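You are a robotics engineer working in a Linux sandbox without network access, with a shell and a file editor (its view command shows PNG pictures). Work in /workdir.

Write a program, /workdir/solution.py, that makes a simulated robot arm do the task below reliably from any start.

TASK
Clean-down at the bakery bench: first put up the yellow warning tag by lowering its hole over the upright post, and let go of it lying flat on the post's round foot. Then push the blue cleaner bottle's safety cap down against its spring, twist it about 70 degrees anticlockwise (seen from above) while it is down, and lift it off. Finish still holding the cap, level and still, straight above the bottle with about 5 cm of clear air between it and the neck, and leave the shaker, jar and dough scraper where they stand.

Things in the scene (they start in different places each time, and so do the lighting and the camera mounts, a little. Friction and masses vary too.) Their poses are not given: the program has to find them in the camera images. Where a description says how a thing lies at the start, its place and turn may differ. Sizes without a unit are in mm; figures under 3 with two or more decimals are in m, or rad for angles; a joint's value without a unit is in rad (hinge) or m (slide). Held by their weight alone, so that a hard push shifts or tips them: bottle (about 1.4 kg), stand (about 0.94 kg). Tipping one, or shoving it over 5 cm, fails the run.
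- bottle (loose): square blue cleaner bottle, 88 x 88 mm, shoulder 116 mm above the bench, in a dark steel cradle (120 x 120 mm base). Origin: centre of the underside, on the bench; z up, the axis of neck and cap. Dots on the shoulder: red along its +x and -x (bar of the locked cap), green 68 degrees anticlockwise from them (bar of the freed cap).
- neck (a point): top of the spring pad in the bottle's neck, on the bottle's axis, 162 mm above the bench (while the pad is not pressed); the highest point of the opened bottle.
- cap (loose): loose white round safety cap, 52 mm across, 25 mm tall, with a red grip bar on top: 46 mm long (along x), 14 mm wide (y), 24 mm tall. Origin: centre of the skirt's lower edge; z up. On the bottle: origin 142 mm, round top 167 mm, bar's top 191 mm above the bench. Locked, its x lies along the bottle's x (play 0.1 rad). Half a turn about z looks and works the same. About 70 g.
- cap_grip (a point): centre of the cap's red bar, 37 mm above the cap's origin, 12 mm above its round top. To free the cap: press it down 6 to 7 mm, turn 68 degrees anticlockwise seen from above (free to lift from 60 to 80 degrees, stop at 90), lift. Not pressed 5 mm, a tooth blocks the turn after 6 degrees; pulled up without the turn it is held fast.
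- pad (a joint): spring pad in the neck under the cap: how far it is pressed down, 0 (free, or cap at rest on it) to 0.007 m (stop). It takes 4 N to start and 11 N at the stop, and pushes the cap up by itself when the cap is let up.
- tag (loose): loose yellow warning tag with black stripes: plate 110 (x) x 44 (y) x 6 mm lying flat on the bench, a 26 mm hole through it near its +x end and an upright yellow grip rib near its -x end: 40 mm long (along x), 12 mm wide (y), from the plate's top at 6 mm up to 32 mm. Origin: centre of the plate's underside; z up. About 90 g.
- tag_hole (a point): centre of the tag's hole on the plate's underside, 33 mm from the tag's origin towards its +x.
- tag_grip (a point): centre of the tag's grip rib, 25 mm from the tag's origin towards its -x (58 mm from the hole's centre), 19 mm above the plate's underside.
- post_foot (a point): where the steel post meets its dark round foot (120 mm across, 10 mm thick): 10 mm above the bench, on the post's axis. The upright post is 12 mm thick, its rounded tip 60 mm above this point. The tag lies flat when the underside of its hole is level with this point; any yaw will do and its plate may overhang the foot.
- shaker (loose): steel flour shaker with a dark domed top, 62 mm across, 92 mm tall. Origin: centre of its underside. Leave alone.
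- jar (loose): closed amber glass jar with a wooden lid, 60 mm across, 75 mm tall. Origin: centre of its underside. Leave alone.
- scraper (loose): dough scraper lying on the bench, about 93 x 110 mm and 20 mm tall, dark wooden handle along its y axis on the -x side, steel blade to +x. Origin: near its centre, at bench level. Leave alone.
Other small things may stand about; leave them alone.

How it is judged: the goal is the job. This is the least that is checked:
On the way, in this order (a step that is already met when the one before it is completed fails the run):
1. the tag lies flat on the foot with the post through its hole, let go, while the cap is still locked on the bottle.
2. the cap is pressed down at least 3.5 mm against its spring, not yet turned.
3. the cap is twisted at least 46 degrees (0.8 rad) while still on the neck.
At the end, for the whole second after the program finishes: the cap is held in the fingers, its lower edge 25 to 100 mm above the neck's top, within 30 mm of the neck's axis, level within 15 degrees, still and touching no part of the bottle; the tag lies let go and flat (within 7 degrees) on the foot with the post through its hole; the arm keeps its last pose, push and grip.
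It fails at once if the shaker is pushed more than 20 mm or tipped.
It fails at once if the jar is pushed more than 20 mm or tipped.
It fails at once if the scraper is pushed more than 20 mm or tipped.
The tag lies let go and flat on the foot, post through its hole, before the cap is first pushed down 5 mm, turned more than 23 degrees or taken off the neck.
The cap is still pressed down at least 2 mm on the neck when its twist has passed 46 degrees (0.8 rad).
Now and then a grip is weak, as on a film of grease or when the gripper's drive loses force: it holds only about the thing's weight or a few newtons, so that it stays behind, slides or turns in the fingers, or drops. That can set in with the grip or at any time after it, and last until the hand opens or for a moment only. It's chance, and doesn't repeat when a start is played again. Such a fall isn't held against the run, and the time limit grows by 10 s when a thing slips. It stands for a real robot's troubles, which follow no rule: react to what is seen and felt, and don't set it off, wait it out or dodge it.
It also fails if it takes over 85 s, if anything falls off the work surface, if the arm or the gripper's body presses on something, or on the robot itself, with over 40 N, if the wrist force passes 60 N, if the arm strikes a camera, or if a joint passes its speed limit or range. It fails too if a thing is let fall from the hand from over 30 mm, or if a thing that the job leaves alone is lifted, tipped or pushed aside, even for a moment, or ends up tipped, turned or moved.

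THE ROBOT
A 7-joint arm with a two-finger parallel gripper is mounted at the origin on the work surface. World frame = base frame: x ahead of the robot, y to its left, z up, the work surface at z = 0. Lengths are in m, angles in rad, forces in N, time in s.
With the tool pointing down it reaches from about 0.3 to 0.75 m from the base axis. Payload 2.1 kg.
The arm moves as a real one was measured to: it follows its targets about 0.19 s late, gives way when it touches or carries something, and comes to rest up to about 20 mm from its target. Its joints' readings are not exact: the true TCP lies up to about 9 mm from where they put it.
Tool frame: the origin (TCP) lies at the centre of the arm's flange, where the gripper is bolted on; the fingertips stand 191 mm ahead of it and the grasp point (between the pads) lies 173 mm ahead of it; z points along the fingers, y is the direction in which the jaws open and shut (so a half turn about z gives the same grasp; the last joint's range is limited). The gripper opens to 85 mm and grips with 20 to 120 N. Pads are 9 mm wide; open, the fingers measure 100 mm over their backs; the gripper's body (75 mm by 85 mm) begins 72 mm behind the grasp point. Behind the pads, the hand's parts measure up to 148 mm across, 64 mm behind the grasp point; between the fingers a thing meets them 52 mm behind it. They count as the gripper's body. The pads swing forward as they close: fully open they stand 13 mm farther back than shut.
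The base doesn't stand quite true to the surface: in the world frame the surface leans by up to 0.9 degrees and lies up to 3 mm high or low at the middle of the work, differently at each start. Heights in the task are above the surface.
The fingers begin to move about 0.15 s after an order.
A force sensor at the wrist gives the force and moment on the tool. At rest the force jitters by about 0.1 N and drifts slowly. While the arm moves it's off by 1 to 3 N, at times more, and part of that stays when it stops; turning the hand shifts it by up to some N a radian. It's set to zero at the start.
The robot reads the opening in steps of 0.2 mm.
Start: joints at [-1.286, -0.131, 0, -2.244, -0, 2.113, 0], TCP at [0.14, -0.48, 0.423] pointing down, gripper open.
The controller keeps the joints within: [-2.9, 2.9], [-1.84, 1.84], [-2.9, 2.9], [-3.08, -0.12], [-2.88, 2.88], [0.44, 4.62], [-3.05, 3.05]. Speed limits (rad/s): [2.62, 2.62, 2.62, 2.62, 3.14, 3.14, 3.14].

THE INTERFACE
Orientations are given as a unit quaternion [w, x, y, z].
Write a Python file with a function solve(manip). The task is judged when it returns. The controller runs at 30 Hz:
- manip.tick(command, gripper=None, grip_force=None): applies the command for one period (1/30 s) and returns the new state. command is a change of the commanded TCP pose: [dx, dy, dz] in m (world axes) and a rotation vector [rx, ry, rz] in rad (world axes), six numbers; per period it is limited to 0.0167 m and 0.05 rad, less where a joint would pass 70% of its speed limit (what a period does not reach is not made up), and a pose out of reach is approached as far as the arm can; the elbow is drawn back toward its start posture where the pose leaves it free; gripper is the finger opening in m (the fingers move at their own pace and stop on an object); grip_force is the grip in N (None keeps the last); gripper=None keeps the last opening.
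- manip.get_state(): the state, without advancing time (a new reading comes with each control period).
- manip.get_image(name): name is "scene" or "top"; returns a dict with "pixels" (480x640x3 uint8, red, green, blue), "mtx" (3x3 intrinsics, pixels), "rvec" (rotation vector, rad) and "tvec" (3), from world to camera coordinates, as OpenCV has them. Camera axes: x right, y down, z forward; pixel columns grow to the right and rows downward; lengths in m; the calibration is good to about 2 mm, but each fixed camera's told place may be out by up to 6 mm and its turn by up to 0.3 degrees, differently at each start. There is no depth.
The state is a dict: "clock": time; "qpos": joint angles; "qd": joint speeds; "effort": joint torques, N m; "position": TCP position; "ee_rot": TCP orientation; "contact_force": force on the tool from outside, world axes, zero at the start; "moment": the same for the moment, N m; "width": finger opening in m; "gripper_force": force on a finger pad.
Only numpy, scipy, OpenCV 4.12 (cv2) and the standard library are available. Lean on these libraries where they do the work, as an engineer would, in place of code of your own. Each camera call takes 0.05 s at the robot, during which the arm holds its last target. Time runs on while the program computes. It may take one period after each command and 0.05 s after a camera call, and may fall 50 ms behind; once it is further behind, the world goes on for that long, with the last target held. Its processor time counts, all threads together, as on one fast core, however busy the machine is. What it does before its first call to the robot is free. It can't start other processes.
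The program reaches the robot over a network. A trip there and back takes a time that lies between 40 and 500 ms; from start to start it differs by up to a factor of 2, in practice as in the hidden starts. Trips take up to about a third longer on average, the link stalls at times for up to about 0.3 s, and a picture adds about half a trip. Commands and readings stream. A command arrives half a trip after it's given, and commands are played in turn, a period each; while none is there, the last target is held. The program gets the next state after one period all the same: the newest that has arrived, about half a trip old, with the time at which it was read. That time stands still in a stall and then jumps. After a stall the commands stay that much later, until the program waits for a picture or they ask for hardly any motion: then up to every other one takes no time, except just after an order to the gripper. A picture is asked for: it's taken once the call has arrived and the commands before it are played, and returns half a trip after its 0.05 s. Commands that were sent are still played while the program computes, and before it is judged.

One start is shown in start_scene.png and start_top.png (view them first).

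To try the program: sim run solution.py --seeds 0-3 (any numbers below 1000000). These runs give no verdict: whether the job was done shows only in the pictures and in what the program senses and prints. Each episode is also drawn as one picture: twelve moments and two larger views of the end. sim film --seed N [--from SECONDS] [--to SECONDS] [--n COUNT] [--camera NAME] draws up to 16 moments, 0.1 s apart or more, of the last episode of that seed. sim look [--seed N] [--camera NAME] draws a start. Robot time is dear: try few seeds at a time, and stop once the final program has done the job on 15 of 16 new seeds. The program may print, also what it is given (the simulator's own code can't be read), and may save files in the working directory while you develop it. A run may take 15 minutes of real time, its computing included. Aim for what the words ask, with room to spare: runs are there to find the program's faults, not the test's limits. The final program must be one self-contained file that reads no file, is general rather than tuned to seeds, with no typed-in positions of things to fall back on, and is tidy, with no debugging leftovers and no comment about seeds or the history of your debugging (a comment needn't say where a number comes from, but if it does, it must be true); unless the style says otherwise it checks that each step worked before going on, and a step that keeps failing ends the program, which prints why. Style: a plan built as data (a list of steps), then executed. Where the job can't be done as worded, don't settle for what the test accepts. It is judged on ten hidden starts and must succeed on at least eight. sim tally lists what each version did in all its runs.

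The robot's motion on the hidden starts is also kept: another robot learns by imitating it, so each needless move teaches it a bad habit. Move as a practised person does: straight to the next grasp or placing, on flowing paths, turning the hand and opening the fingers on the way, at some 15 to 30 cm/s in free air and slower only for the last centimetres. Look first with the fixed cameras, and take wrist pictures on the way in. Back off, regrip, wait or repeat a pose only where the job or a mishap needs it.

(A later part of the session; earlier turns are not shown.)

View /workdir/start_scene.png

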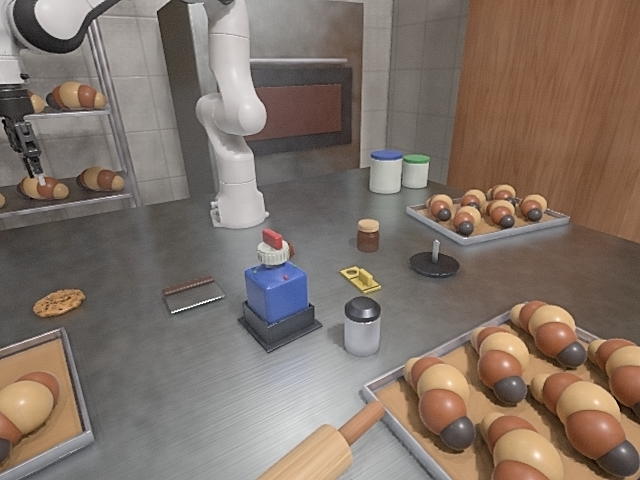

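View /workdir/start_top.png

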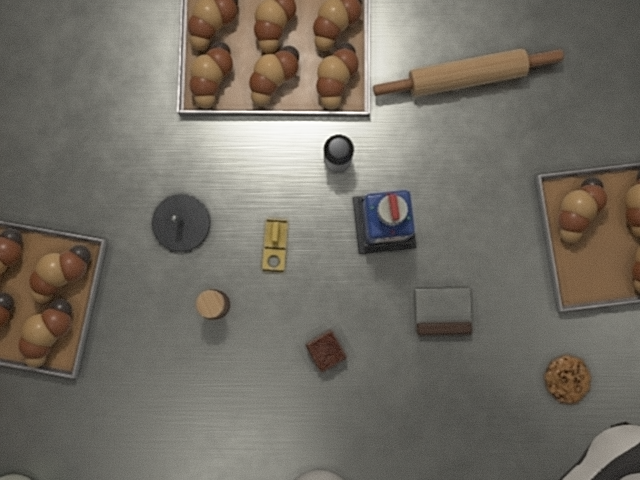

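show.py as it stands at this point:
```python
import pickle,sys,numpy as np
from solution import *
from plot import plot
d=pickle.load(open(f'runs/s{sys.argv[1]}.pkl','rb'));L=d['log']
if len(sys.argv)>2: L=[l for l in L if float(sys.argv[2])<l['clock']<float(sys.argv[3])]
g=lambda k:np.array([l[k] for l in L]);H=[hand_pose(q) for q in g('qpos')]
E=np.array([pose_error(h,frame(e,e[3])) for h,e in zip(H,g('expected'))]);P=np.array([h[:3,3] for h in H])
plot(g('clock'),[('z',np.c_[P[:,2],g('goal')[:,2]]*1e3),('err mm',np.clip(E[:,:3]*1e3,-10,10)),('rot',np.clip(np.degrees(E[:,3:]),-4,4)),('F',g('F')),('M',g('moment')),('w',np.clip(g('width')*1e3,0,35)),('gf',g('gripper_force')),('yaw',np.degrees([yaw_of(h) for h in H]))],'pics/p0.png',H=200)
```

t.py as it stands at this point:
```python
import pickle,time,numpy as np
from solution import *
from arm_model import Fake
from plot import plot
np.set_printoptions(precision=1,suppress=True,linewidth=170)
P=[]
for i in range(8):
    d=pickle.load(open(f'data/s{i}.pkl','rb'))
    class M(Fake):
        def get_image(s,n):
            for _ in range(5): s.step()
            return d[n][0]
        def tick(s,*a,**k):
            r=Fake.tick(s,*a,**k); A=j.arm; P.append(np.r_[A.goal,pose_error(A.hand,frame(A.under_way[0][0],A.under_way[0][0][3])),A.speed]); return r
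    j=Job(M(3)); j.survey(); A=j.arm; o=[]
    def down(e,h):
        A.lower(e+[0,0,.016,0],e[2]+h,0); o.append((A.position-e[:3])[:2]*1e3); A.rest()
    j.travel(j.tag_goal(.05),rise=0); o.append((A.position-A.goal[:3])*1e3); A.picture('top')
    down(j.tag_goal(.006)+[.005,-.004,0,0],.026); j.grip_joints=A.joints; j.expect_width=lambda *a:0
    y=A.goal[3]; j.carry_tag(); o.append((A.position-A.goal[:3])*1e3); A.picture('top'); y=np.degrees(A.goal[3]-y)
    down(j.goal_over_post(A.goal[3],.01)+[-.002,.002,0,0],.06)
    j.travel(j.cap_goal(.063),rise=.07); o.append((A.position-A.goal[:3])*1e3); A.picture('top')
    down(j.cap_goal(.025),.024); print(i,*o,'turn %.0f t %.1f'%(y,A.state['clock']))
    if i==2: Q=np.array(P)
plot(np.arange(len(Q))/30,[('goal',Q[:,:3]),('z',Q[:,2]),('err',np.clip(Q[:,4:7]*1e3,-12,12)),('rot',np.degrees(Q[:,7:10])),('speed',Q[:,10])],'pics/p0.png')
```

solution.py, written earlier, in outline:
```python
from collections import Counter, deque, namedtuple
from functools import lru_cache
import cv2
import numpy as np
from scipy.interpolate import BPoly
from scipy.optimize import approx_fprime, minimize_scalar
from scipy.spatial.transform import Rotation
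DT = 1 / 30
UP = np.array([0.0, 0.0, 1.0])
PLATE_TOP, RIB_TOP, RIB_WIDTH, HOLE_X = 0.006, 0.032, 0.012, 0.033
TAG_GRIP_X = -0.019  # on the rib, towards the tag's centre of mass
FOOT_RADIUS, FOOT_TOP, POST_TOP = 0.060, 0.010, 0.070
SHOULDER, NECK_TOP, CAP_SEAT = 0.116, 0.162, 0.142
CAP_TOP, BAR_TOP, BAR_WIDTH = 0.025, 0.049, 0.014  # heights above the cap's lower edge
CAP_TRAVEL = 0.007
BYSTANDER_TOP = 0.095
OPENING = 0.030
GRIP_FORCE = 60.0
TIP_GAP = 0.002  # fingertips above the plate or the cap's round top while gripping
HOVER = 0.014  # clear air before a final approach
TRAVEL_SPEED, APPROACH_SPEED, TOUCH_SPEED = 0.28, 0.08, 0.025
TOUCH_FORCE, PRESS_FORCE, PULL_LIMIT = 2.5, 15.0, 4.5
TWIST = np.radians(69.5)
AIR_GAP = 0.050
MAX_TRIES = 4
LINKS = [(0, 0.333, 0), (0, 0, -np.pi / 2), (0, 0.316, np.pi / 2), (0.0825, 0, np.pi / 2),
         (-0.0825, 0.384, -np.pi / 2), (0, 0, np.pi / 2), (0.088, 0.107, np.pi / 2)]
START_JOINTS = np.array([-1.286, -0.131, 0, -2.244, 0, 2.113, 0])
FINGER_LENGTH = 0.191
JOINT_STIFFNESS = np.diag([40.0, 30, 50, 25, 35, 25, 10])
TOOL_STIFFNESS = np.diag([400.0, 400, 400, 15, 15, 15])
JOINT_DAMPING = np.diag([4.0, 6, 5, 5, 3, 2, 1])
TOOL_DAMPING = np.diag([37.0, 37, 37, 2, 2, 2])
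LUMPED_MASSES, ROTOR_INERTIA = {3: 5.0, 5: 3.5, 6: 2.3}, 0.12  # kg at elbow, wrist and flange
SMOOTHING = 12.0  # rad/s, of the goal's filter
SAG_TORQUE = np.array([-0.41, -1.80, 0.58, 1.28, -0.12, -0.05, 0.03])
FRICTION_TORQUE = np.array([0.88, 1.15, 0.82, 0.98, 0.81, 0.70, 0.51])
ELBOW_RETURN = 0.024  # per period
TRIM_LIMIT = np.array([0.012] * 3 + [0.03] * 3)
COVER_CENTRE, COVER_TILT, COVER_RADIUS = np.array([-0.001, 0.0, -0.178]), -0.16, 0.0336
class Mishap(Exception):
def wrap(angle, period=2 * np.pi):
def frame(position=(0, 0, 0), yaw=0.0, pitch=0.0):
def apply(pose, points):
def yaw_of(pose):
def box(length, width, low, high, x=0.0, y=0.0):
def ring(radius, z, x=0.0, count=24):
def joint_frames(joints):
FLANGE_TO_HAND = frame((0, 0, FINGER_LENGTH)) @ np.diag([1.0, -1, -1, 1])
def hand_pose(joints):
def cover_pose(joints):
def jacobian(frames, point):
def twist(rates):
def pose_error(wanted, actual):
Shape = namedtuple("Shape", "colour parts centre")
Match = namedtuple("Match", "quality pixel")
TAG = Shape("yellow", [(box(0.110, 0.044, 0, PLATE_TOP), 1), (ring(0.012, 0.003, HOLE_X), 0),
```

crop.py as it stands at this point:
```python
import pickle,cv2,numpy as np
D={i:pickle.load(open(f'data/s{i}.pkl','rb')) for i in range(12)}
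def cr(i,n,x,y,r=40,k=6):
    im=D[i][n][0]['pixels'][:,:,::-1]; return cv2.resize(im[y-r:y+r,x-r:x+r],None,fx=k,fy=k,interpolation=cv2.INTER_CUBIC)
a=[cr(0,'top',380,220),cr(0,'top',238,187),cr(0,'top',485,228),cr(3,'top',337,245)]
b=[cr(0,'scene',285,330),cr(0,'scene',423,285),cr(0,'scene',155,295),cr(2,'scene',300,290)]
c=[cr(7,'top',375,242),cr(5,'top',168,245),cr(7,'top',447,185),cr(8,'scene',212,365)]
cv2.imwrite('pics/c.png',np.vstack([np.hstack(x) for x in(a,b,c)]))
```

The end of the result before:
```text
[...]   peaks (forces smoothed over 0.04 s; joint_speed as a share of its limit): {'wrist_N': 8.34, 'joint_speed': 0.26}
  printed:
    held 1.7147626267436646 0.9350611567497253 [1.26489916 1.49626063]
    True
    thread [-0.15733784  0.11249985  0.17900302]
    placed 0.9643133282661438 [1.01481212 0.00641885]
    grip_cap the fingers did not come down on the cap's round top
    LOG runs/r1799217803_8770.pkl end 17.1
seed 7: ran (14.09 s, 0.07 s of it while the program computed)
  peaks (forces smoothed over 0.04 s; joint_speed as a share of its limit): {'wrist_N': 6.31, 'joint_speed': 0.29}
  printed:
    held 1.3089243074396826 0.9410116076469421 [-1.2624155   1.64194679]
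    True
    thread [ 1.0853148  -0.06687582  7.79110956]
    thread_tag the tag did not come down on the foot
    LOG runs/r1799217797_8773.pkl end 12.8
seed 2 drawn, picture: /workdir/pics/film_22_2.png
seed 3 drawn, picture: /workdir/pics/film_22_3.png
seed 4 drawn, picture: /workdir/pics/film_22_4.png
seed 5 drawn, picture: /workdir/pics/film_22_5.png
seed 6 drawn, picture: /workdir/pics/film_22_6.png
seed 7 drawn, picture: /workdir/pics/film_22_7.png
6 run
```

```bash
cd /workdir; python3 show.py 6 11 20; cp pics/p0.png pics/p1.png; python3 show.py 7 3 13
```

View /workdir/pics/p1.png

View /workdir/pics/p0.png

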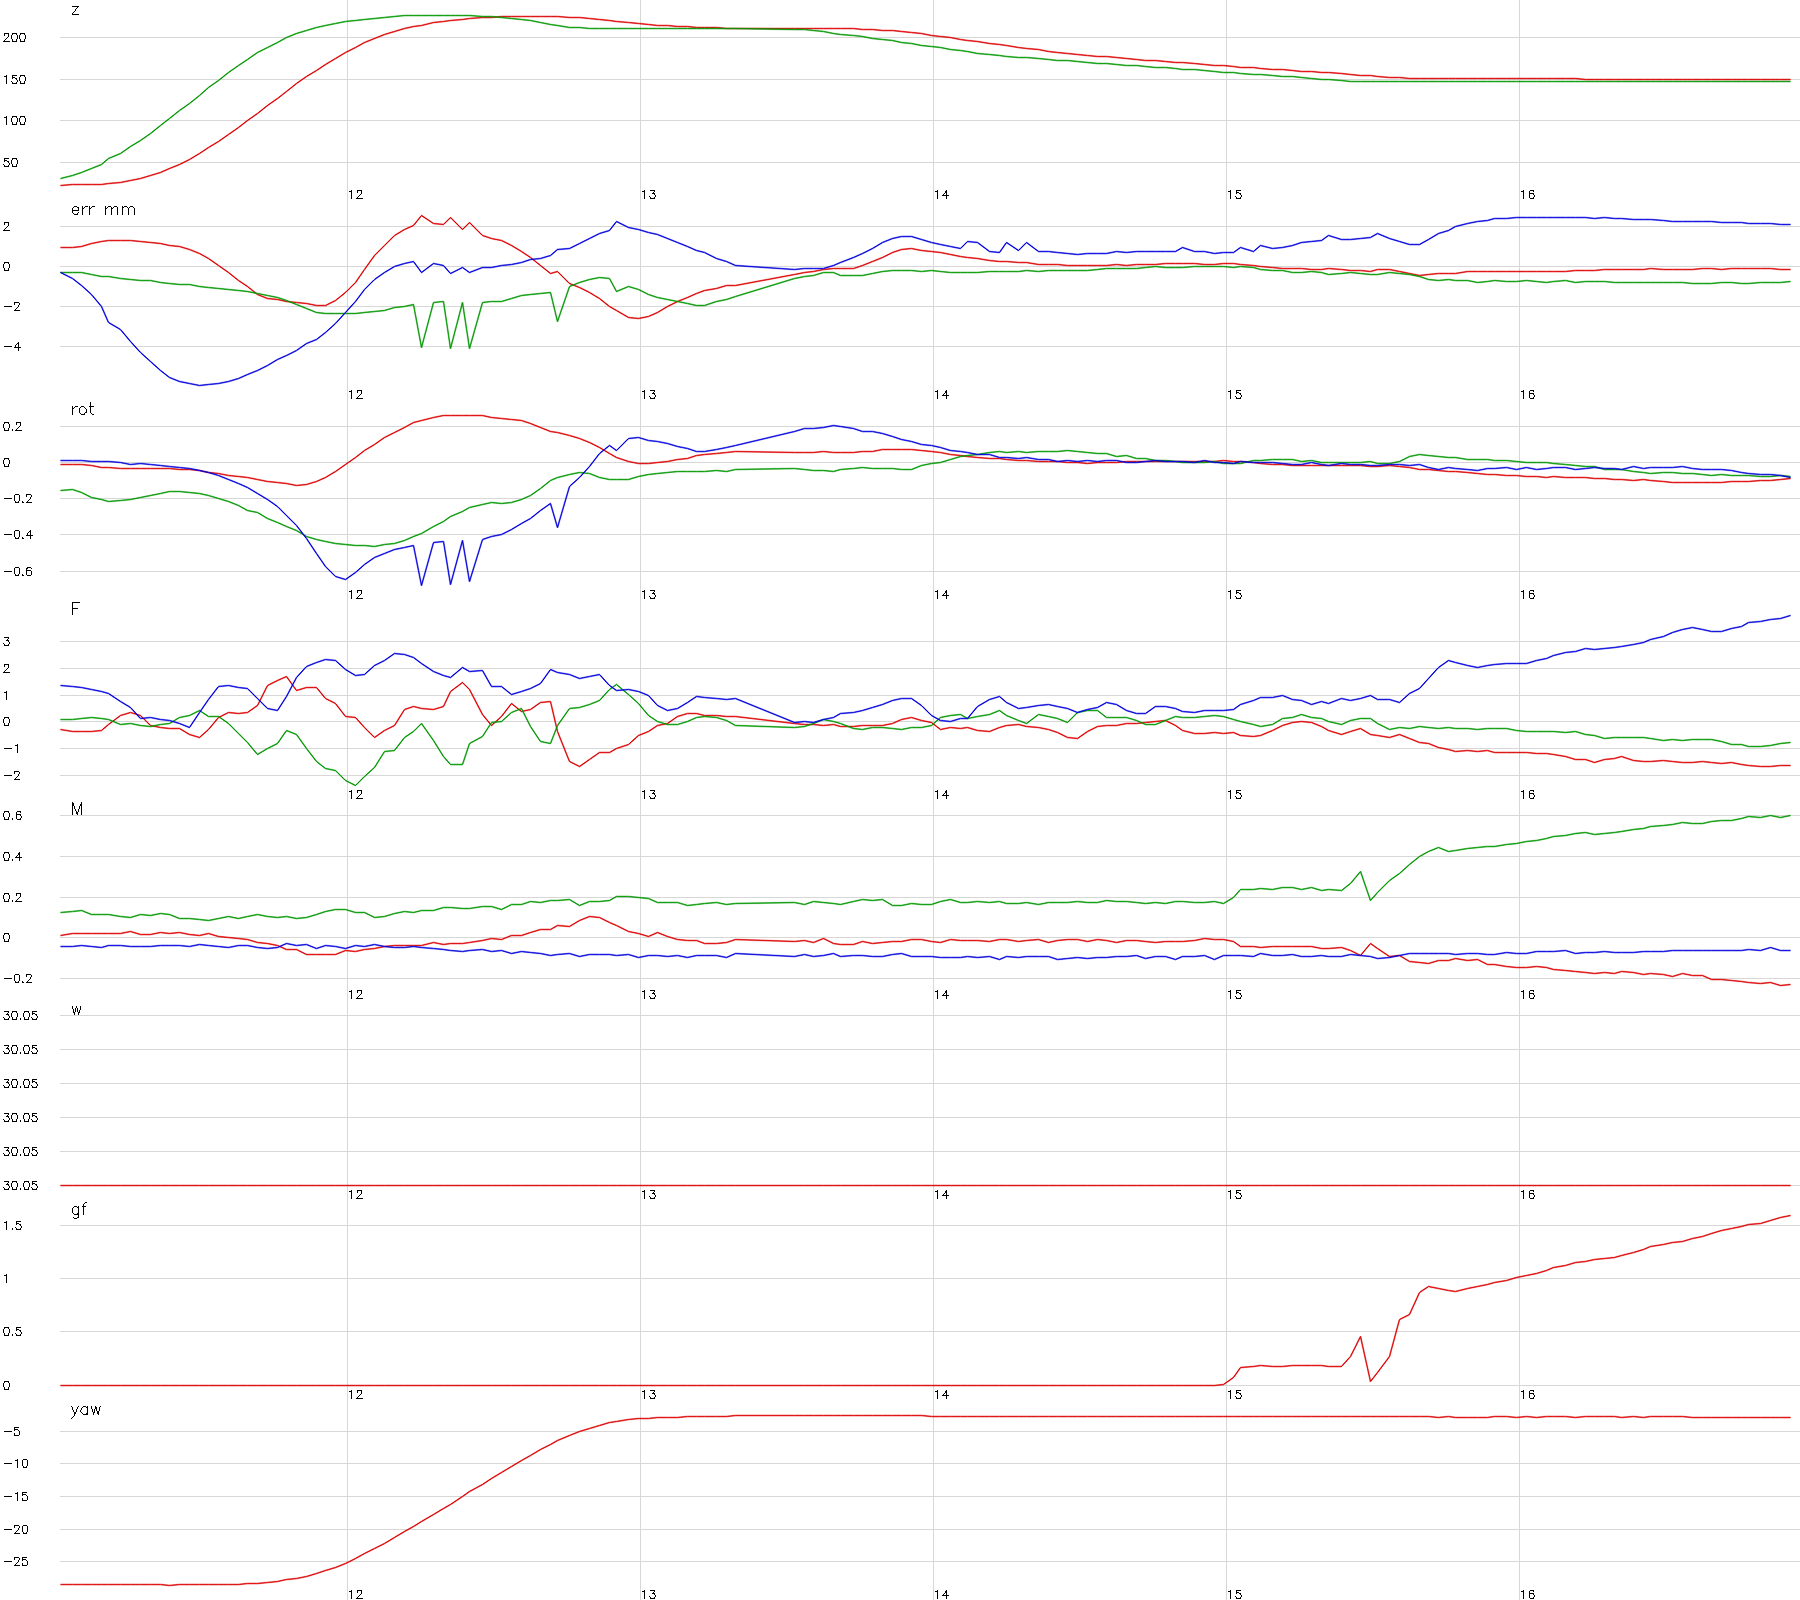

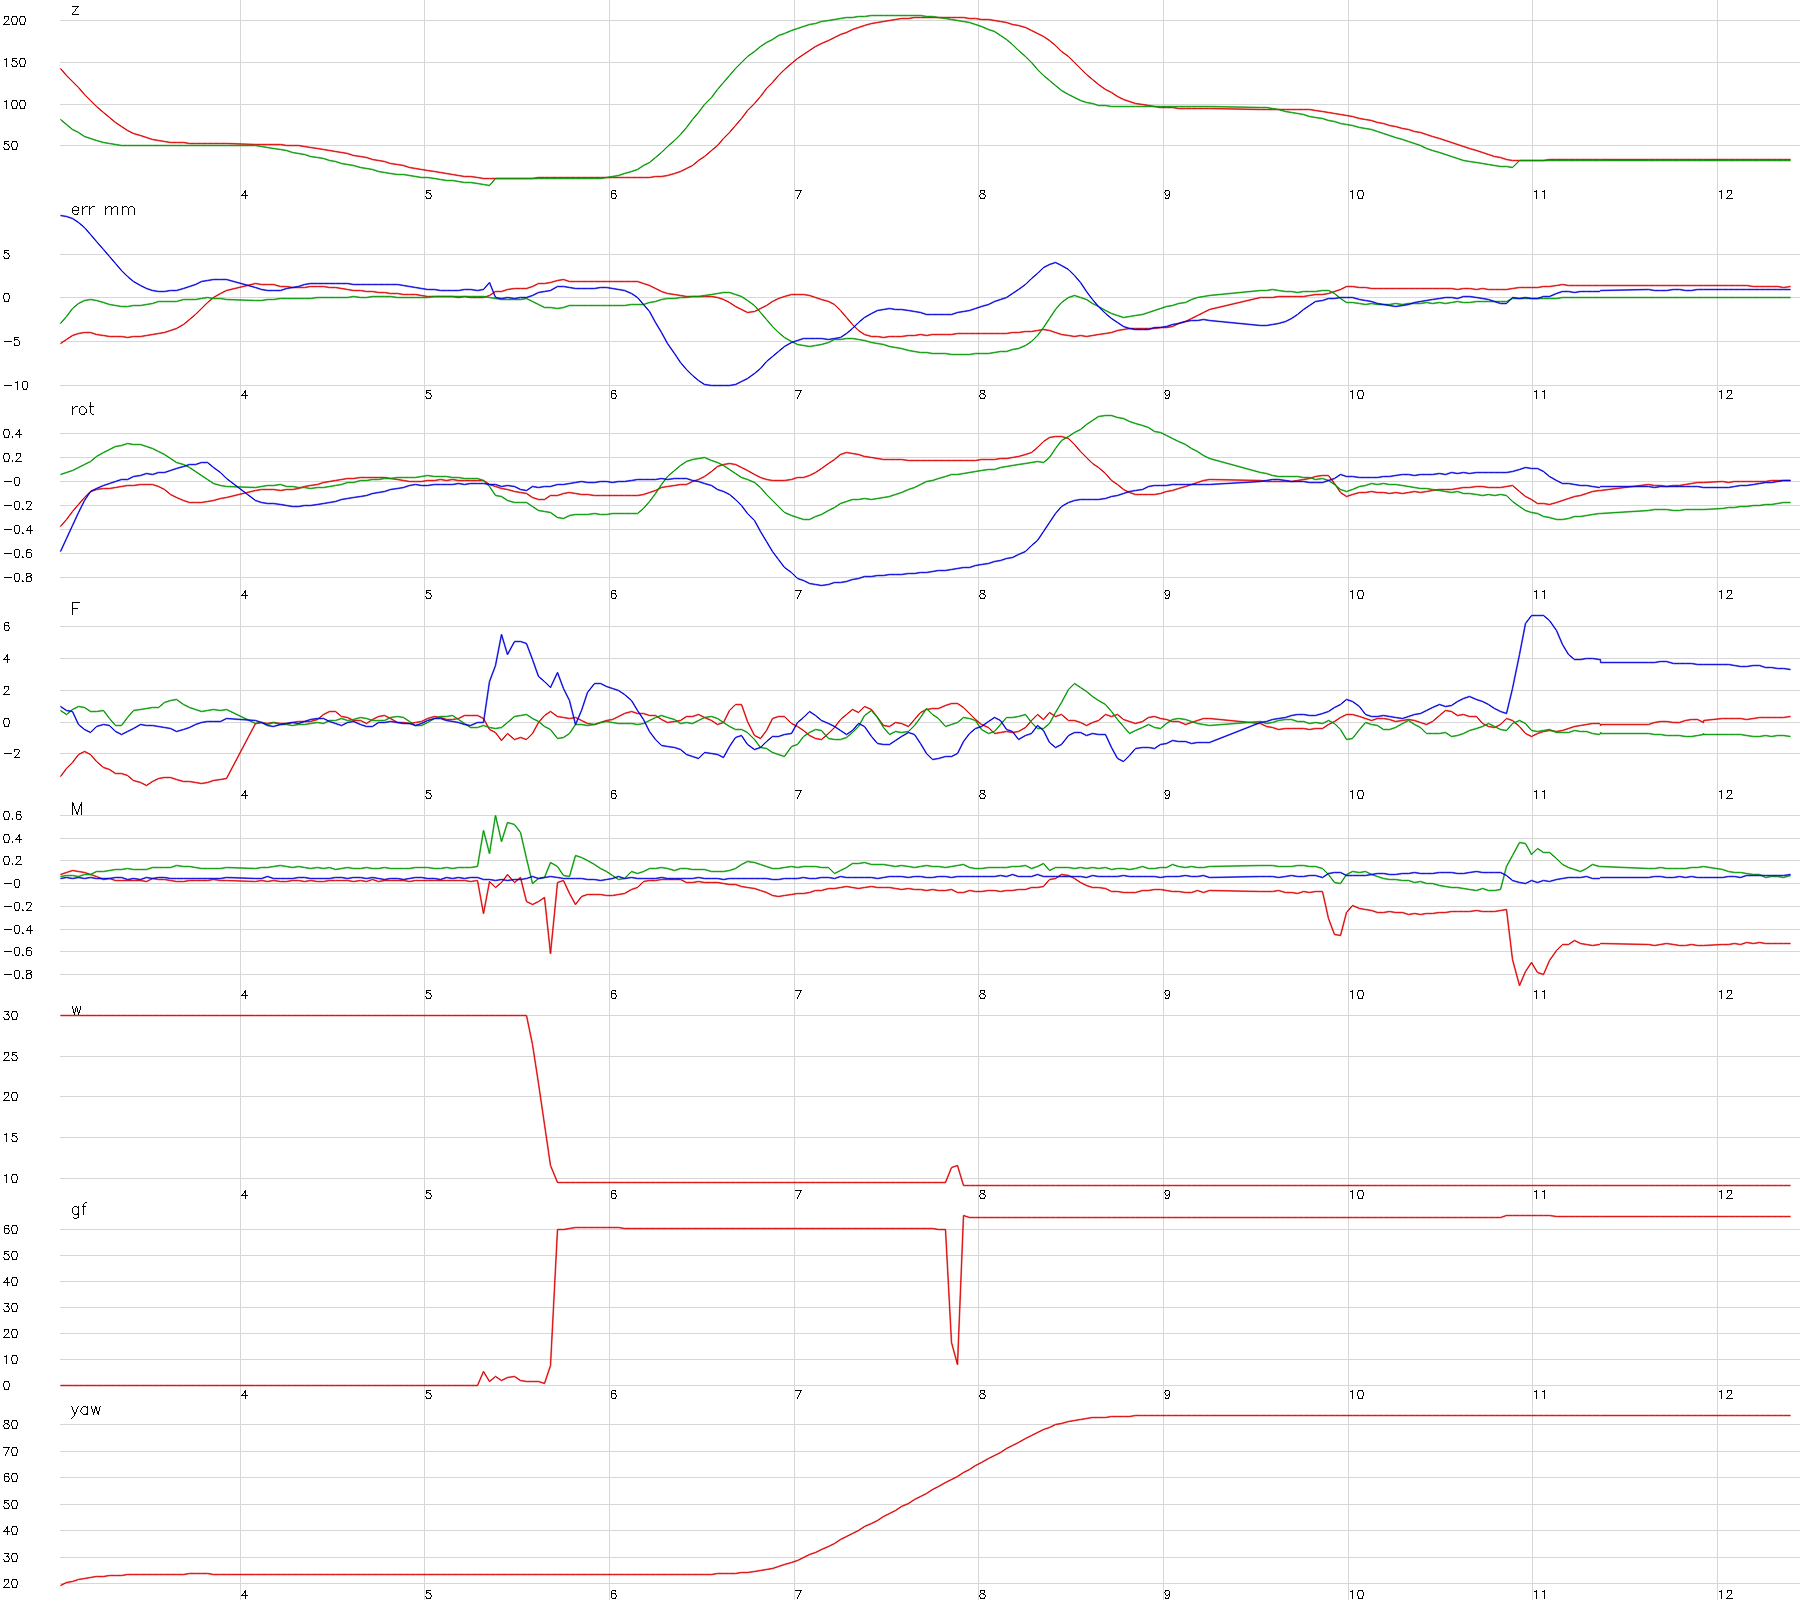

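```bash
cd /workdir; cat > crops.py <<'E'
import pickle,sys,cv2,numpy as np
from solution import *
rows=[]
for sd in sys.argv[1:]:
    d=pickle.load(open(f'runs/s{sd}.pkl','rb'));r=[]
    for im in d['ims'][2:]:
        if im['name']!='scene': continue
        v=View('scene',im['pic'],d['x'][6:12]);u=v.project(hand_pose(im['state']['qpos']+d['x'][12:19])[:3,3]).astype(int);R=48
        r.append(cv2.resize(cv2.copyMakeBorder(im['pic']['pixels'][:,:,::-1],R,R,R,R,0)[u[1]+10:u[1]+2*R+10,u[0]:u[0]+2*R],None,fx=5,fy=5,interpolation=cv2.INTER_CUBIC))
        cv2.putText(r[-1],f"{sd} {im['by']} {im['state']['clock']:.1f}",(5,20),0,.7,(0,255,255),2)
    rows+=r
while len(rows)%4: rows.append(rows[0]*0)
cv2.imwrite('pics/c.png',np.vstack([np.hstack(rows[i:i+4]) for i in range(0,len(rows),4)]))
E
python3 crops.py 6 7 2 3 4 5; sim film --seed 6 --from 14.6 --to 16.4 --n 6
```

View /workdir/pics/c.png

```text
picture: /workdir/pics/part_0_6.png
```

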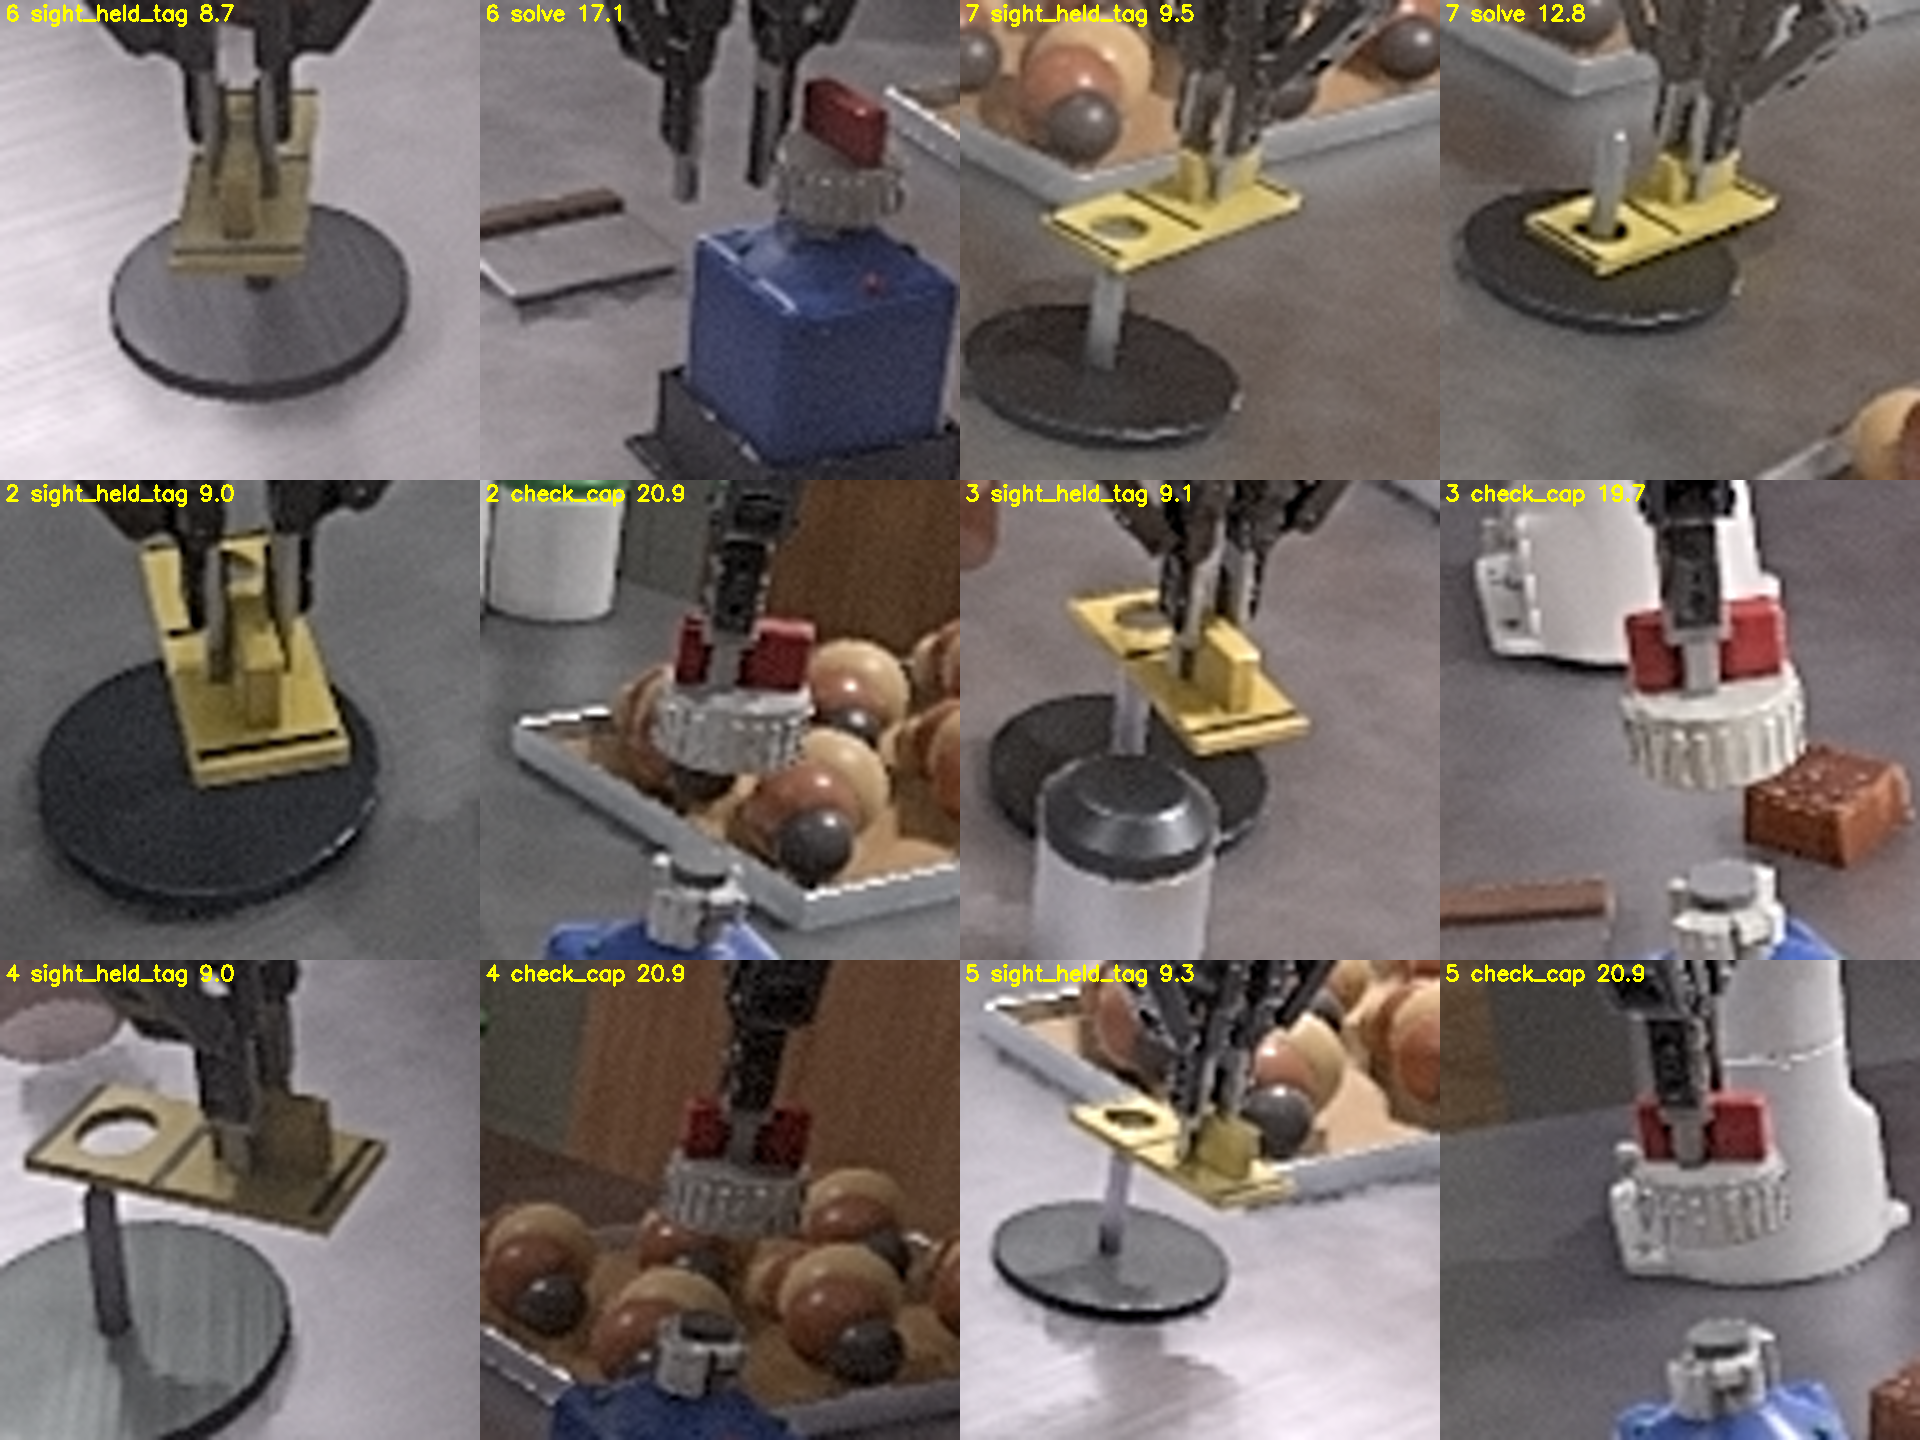

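View /workdir/pics/film_22_6.png

```bash
cd /workdir; cat > t.py <<'E'
import pickle,numpy as np
from solution import *
d=pickle.load(open('runs/s6.pkl','rb'));print(d['x'].round(4),d['job'])
for im in d['ims']:
    if im['name']=='top':
        v=View('top',im['pic'],np.zeros(6));print(im['by'],v.search(CAP,CAP_SEAT,np.pi))
E
python3 t.py; sim tally
```

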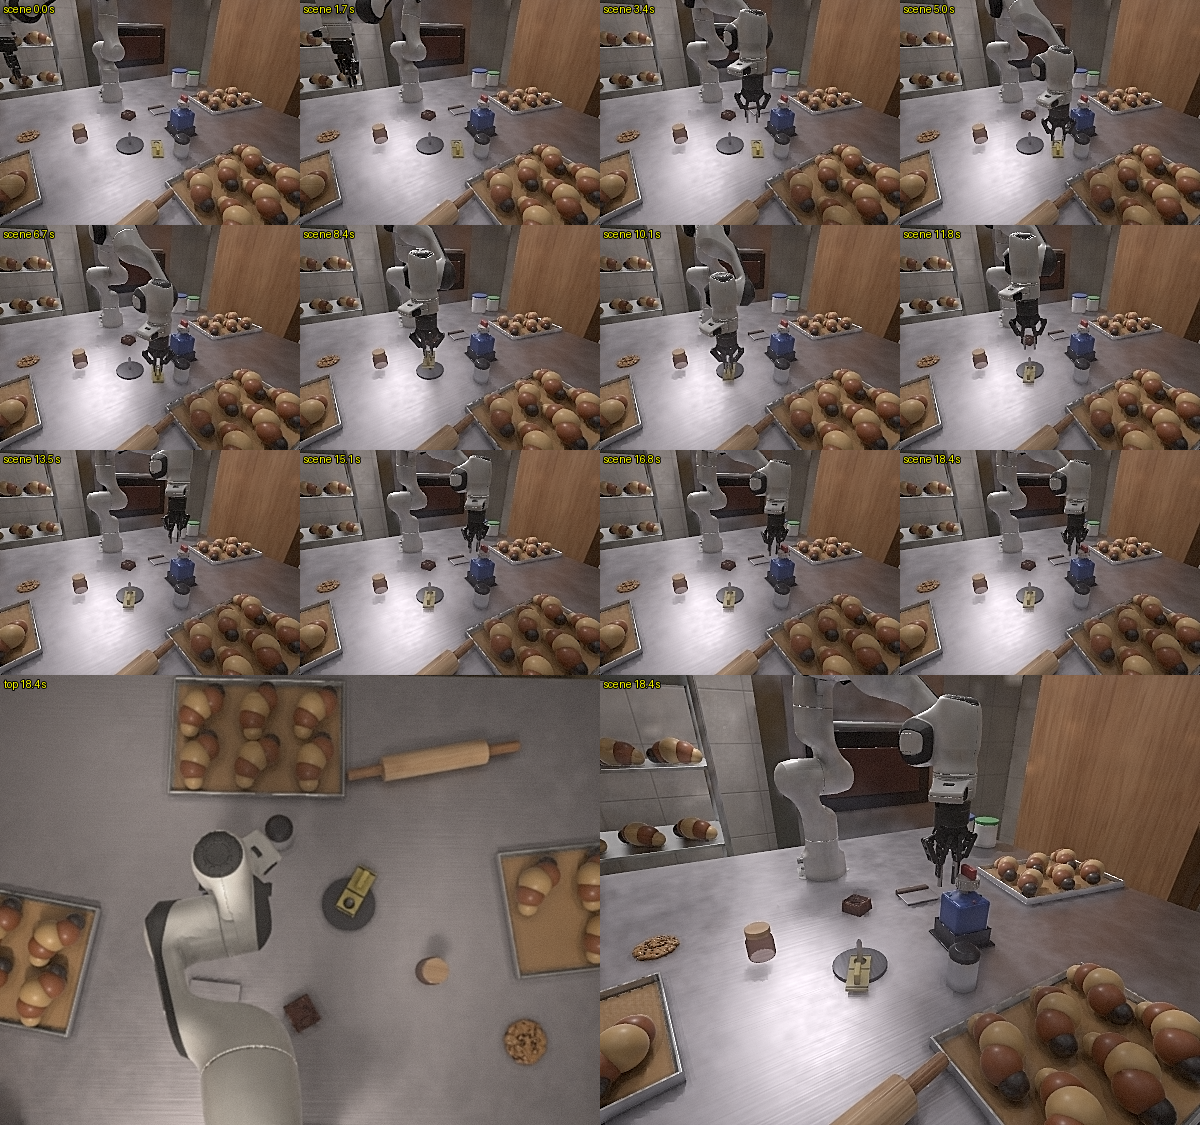

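```text
[ 1.100e-03  1.500e-03  5.000e-04  7.000e-04 -3.000e-04 -4.000e-04
  1.400e-03  4.000e-04 -2.000e-04  6.000e-04 -8.000e-04 -1.000e-04
  4.000e-04  3.300e-03  1.000e-03 -3.200e-03  1.800e-03  5.000e-04
  1.000e-04  2.100e-03  4.000e-03 -9.000e-04  6.221e-01 -2.140e-02
  5.446e-01 -1.121e-01  5.419e-01  1.149e-01  1.000e-04  2.000e-04
 -2.000e-04] {'tag_yaw': np.float64(2.6429170039904792), 'cap_yaw': np.float64(3.0934070422334043), 'tag_height': 0.0, 'grip_joints': array([-0.16250602,  0.58764283,  0.12079915, -1.85676441, -0.10551845,
        2.44222832,  0.51616002]), 'grip_gap': np.float64(0.0012186603080479308), 'droop': 0.0, 'cap_height': 0.142, 'twist_left': np.float64(1.213003830136059), 'seat_z': 0.0, 'push': 0.0}
survey (Match(quality=1.0, pixel=array([255.00554084, 236.02317612])), array([[-0.9988393 , -0.04816697, -0.        ,  0.5410802 ],
       [ 0.04816697, -0.9988393 ,  0.        ,  0.11405469],
       [-0.        ,  0.        ,  1.        ,  0.142     ],
       [ 0.        ,  0.        ,  0.        ,  1.        ]]))
sight_wrist (Match(quality=0.9442228674888611, pixel=array([234.00898759, 220.78423706])), array([[-0.98748245, -0.15772891, -0.        ,  0.56759271],
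       [ 0.15772891, -0.98748245,  0.        ,  0.1520406 ],
       [-0.        ,  0.        ,  1.        ,  0.142     ],
       [ 0.        ,  0.        ,  0.        ,  1.        ]]))
sight_wrist (Match(quality=0.945547878742218, pixel=array([233.99351451, 220.75691909])), array([[-0.98630716, -0.16491874, -0.        ,  0.56764118],
       [ 0.16491874, -0.98630716,  0.        ,  0.15206976],
       [-0.        ,  0.        ,  1.        ,  0.142     ],
       [ 0.        ,  0.        ,  0.        ,  1.        ]]))
sight_wrist (None, None)
version 1, grab.py: 2 runs, on seeds 0-1; peak wrist force 0 N, highest fall 0 mm, largest shift of a thing to be left alone 0 mm
version 2, grab.py: 10 runs, on seeds 2-11; peak wrist force 0 N, highest fall 0 mm, largest shift of a thing to be left alone 0 mm
version 3, ident.py: 2 runs, on seeds 0-1; peak wrist force 1 N, highest fall 0 mm, largest shift of a thing to be left alone 0 mm
version 4, dev.py: 8 runs, on seeds 0-7; peak wrist force 18 N, highest fall 0 mm, largest shift of a thing to be left alone 0 mm
The program as it stands hasn't run.
```

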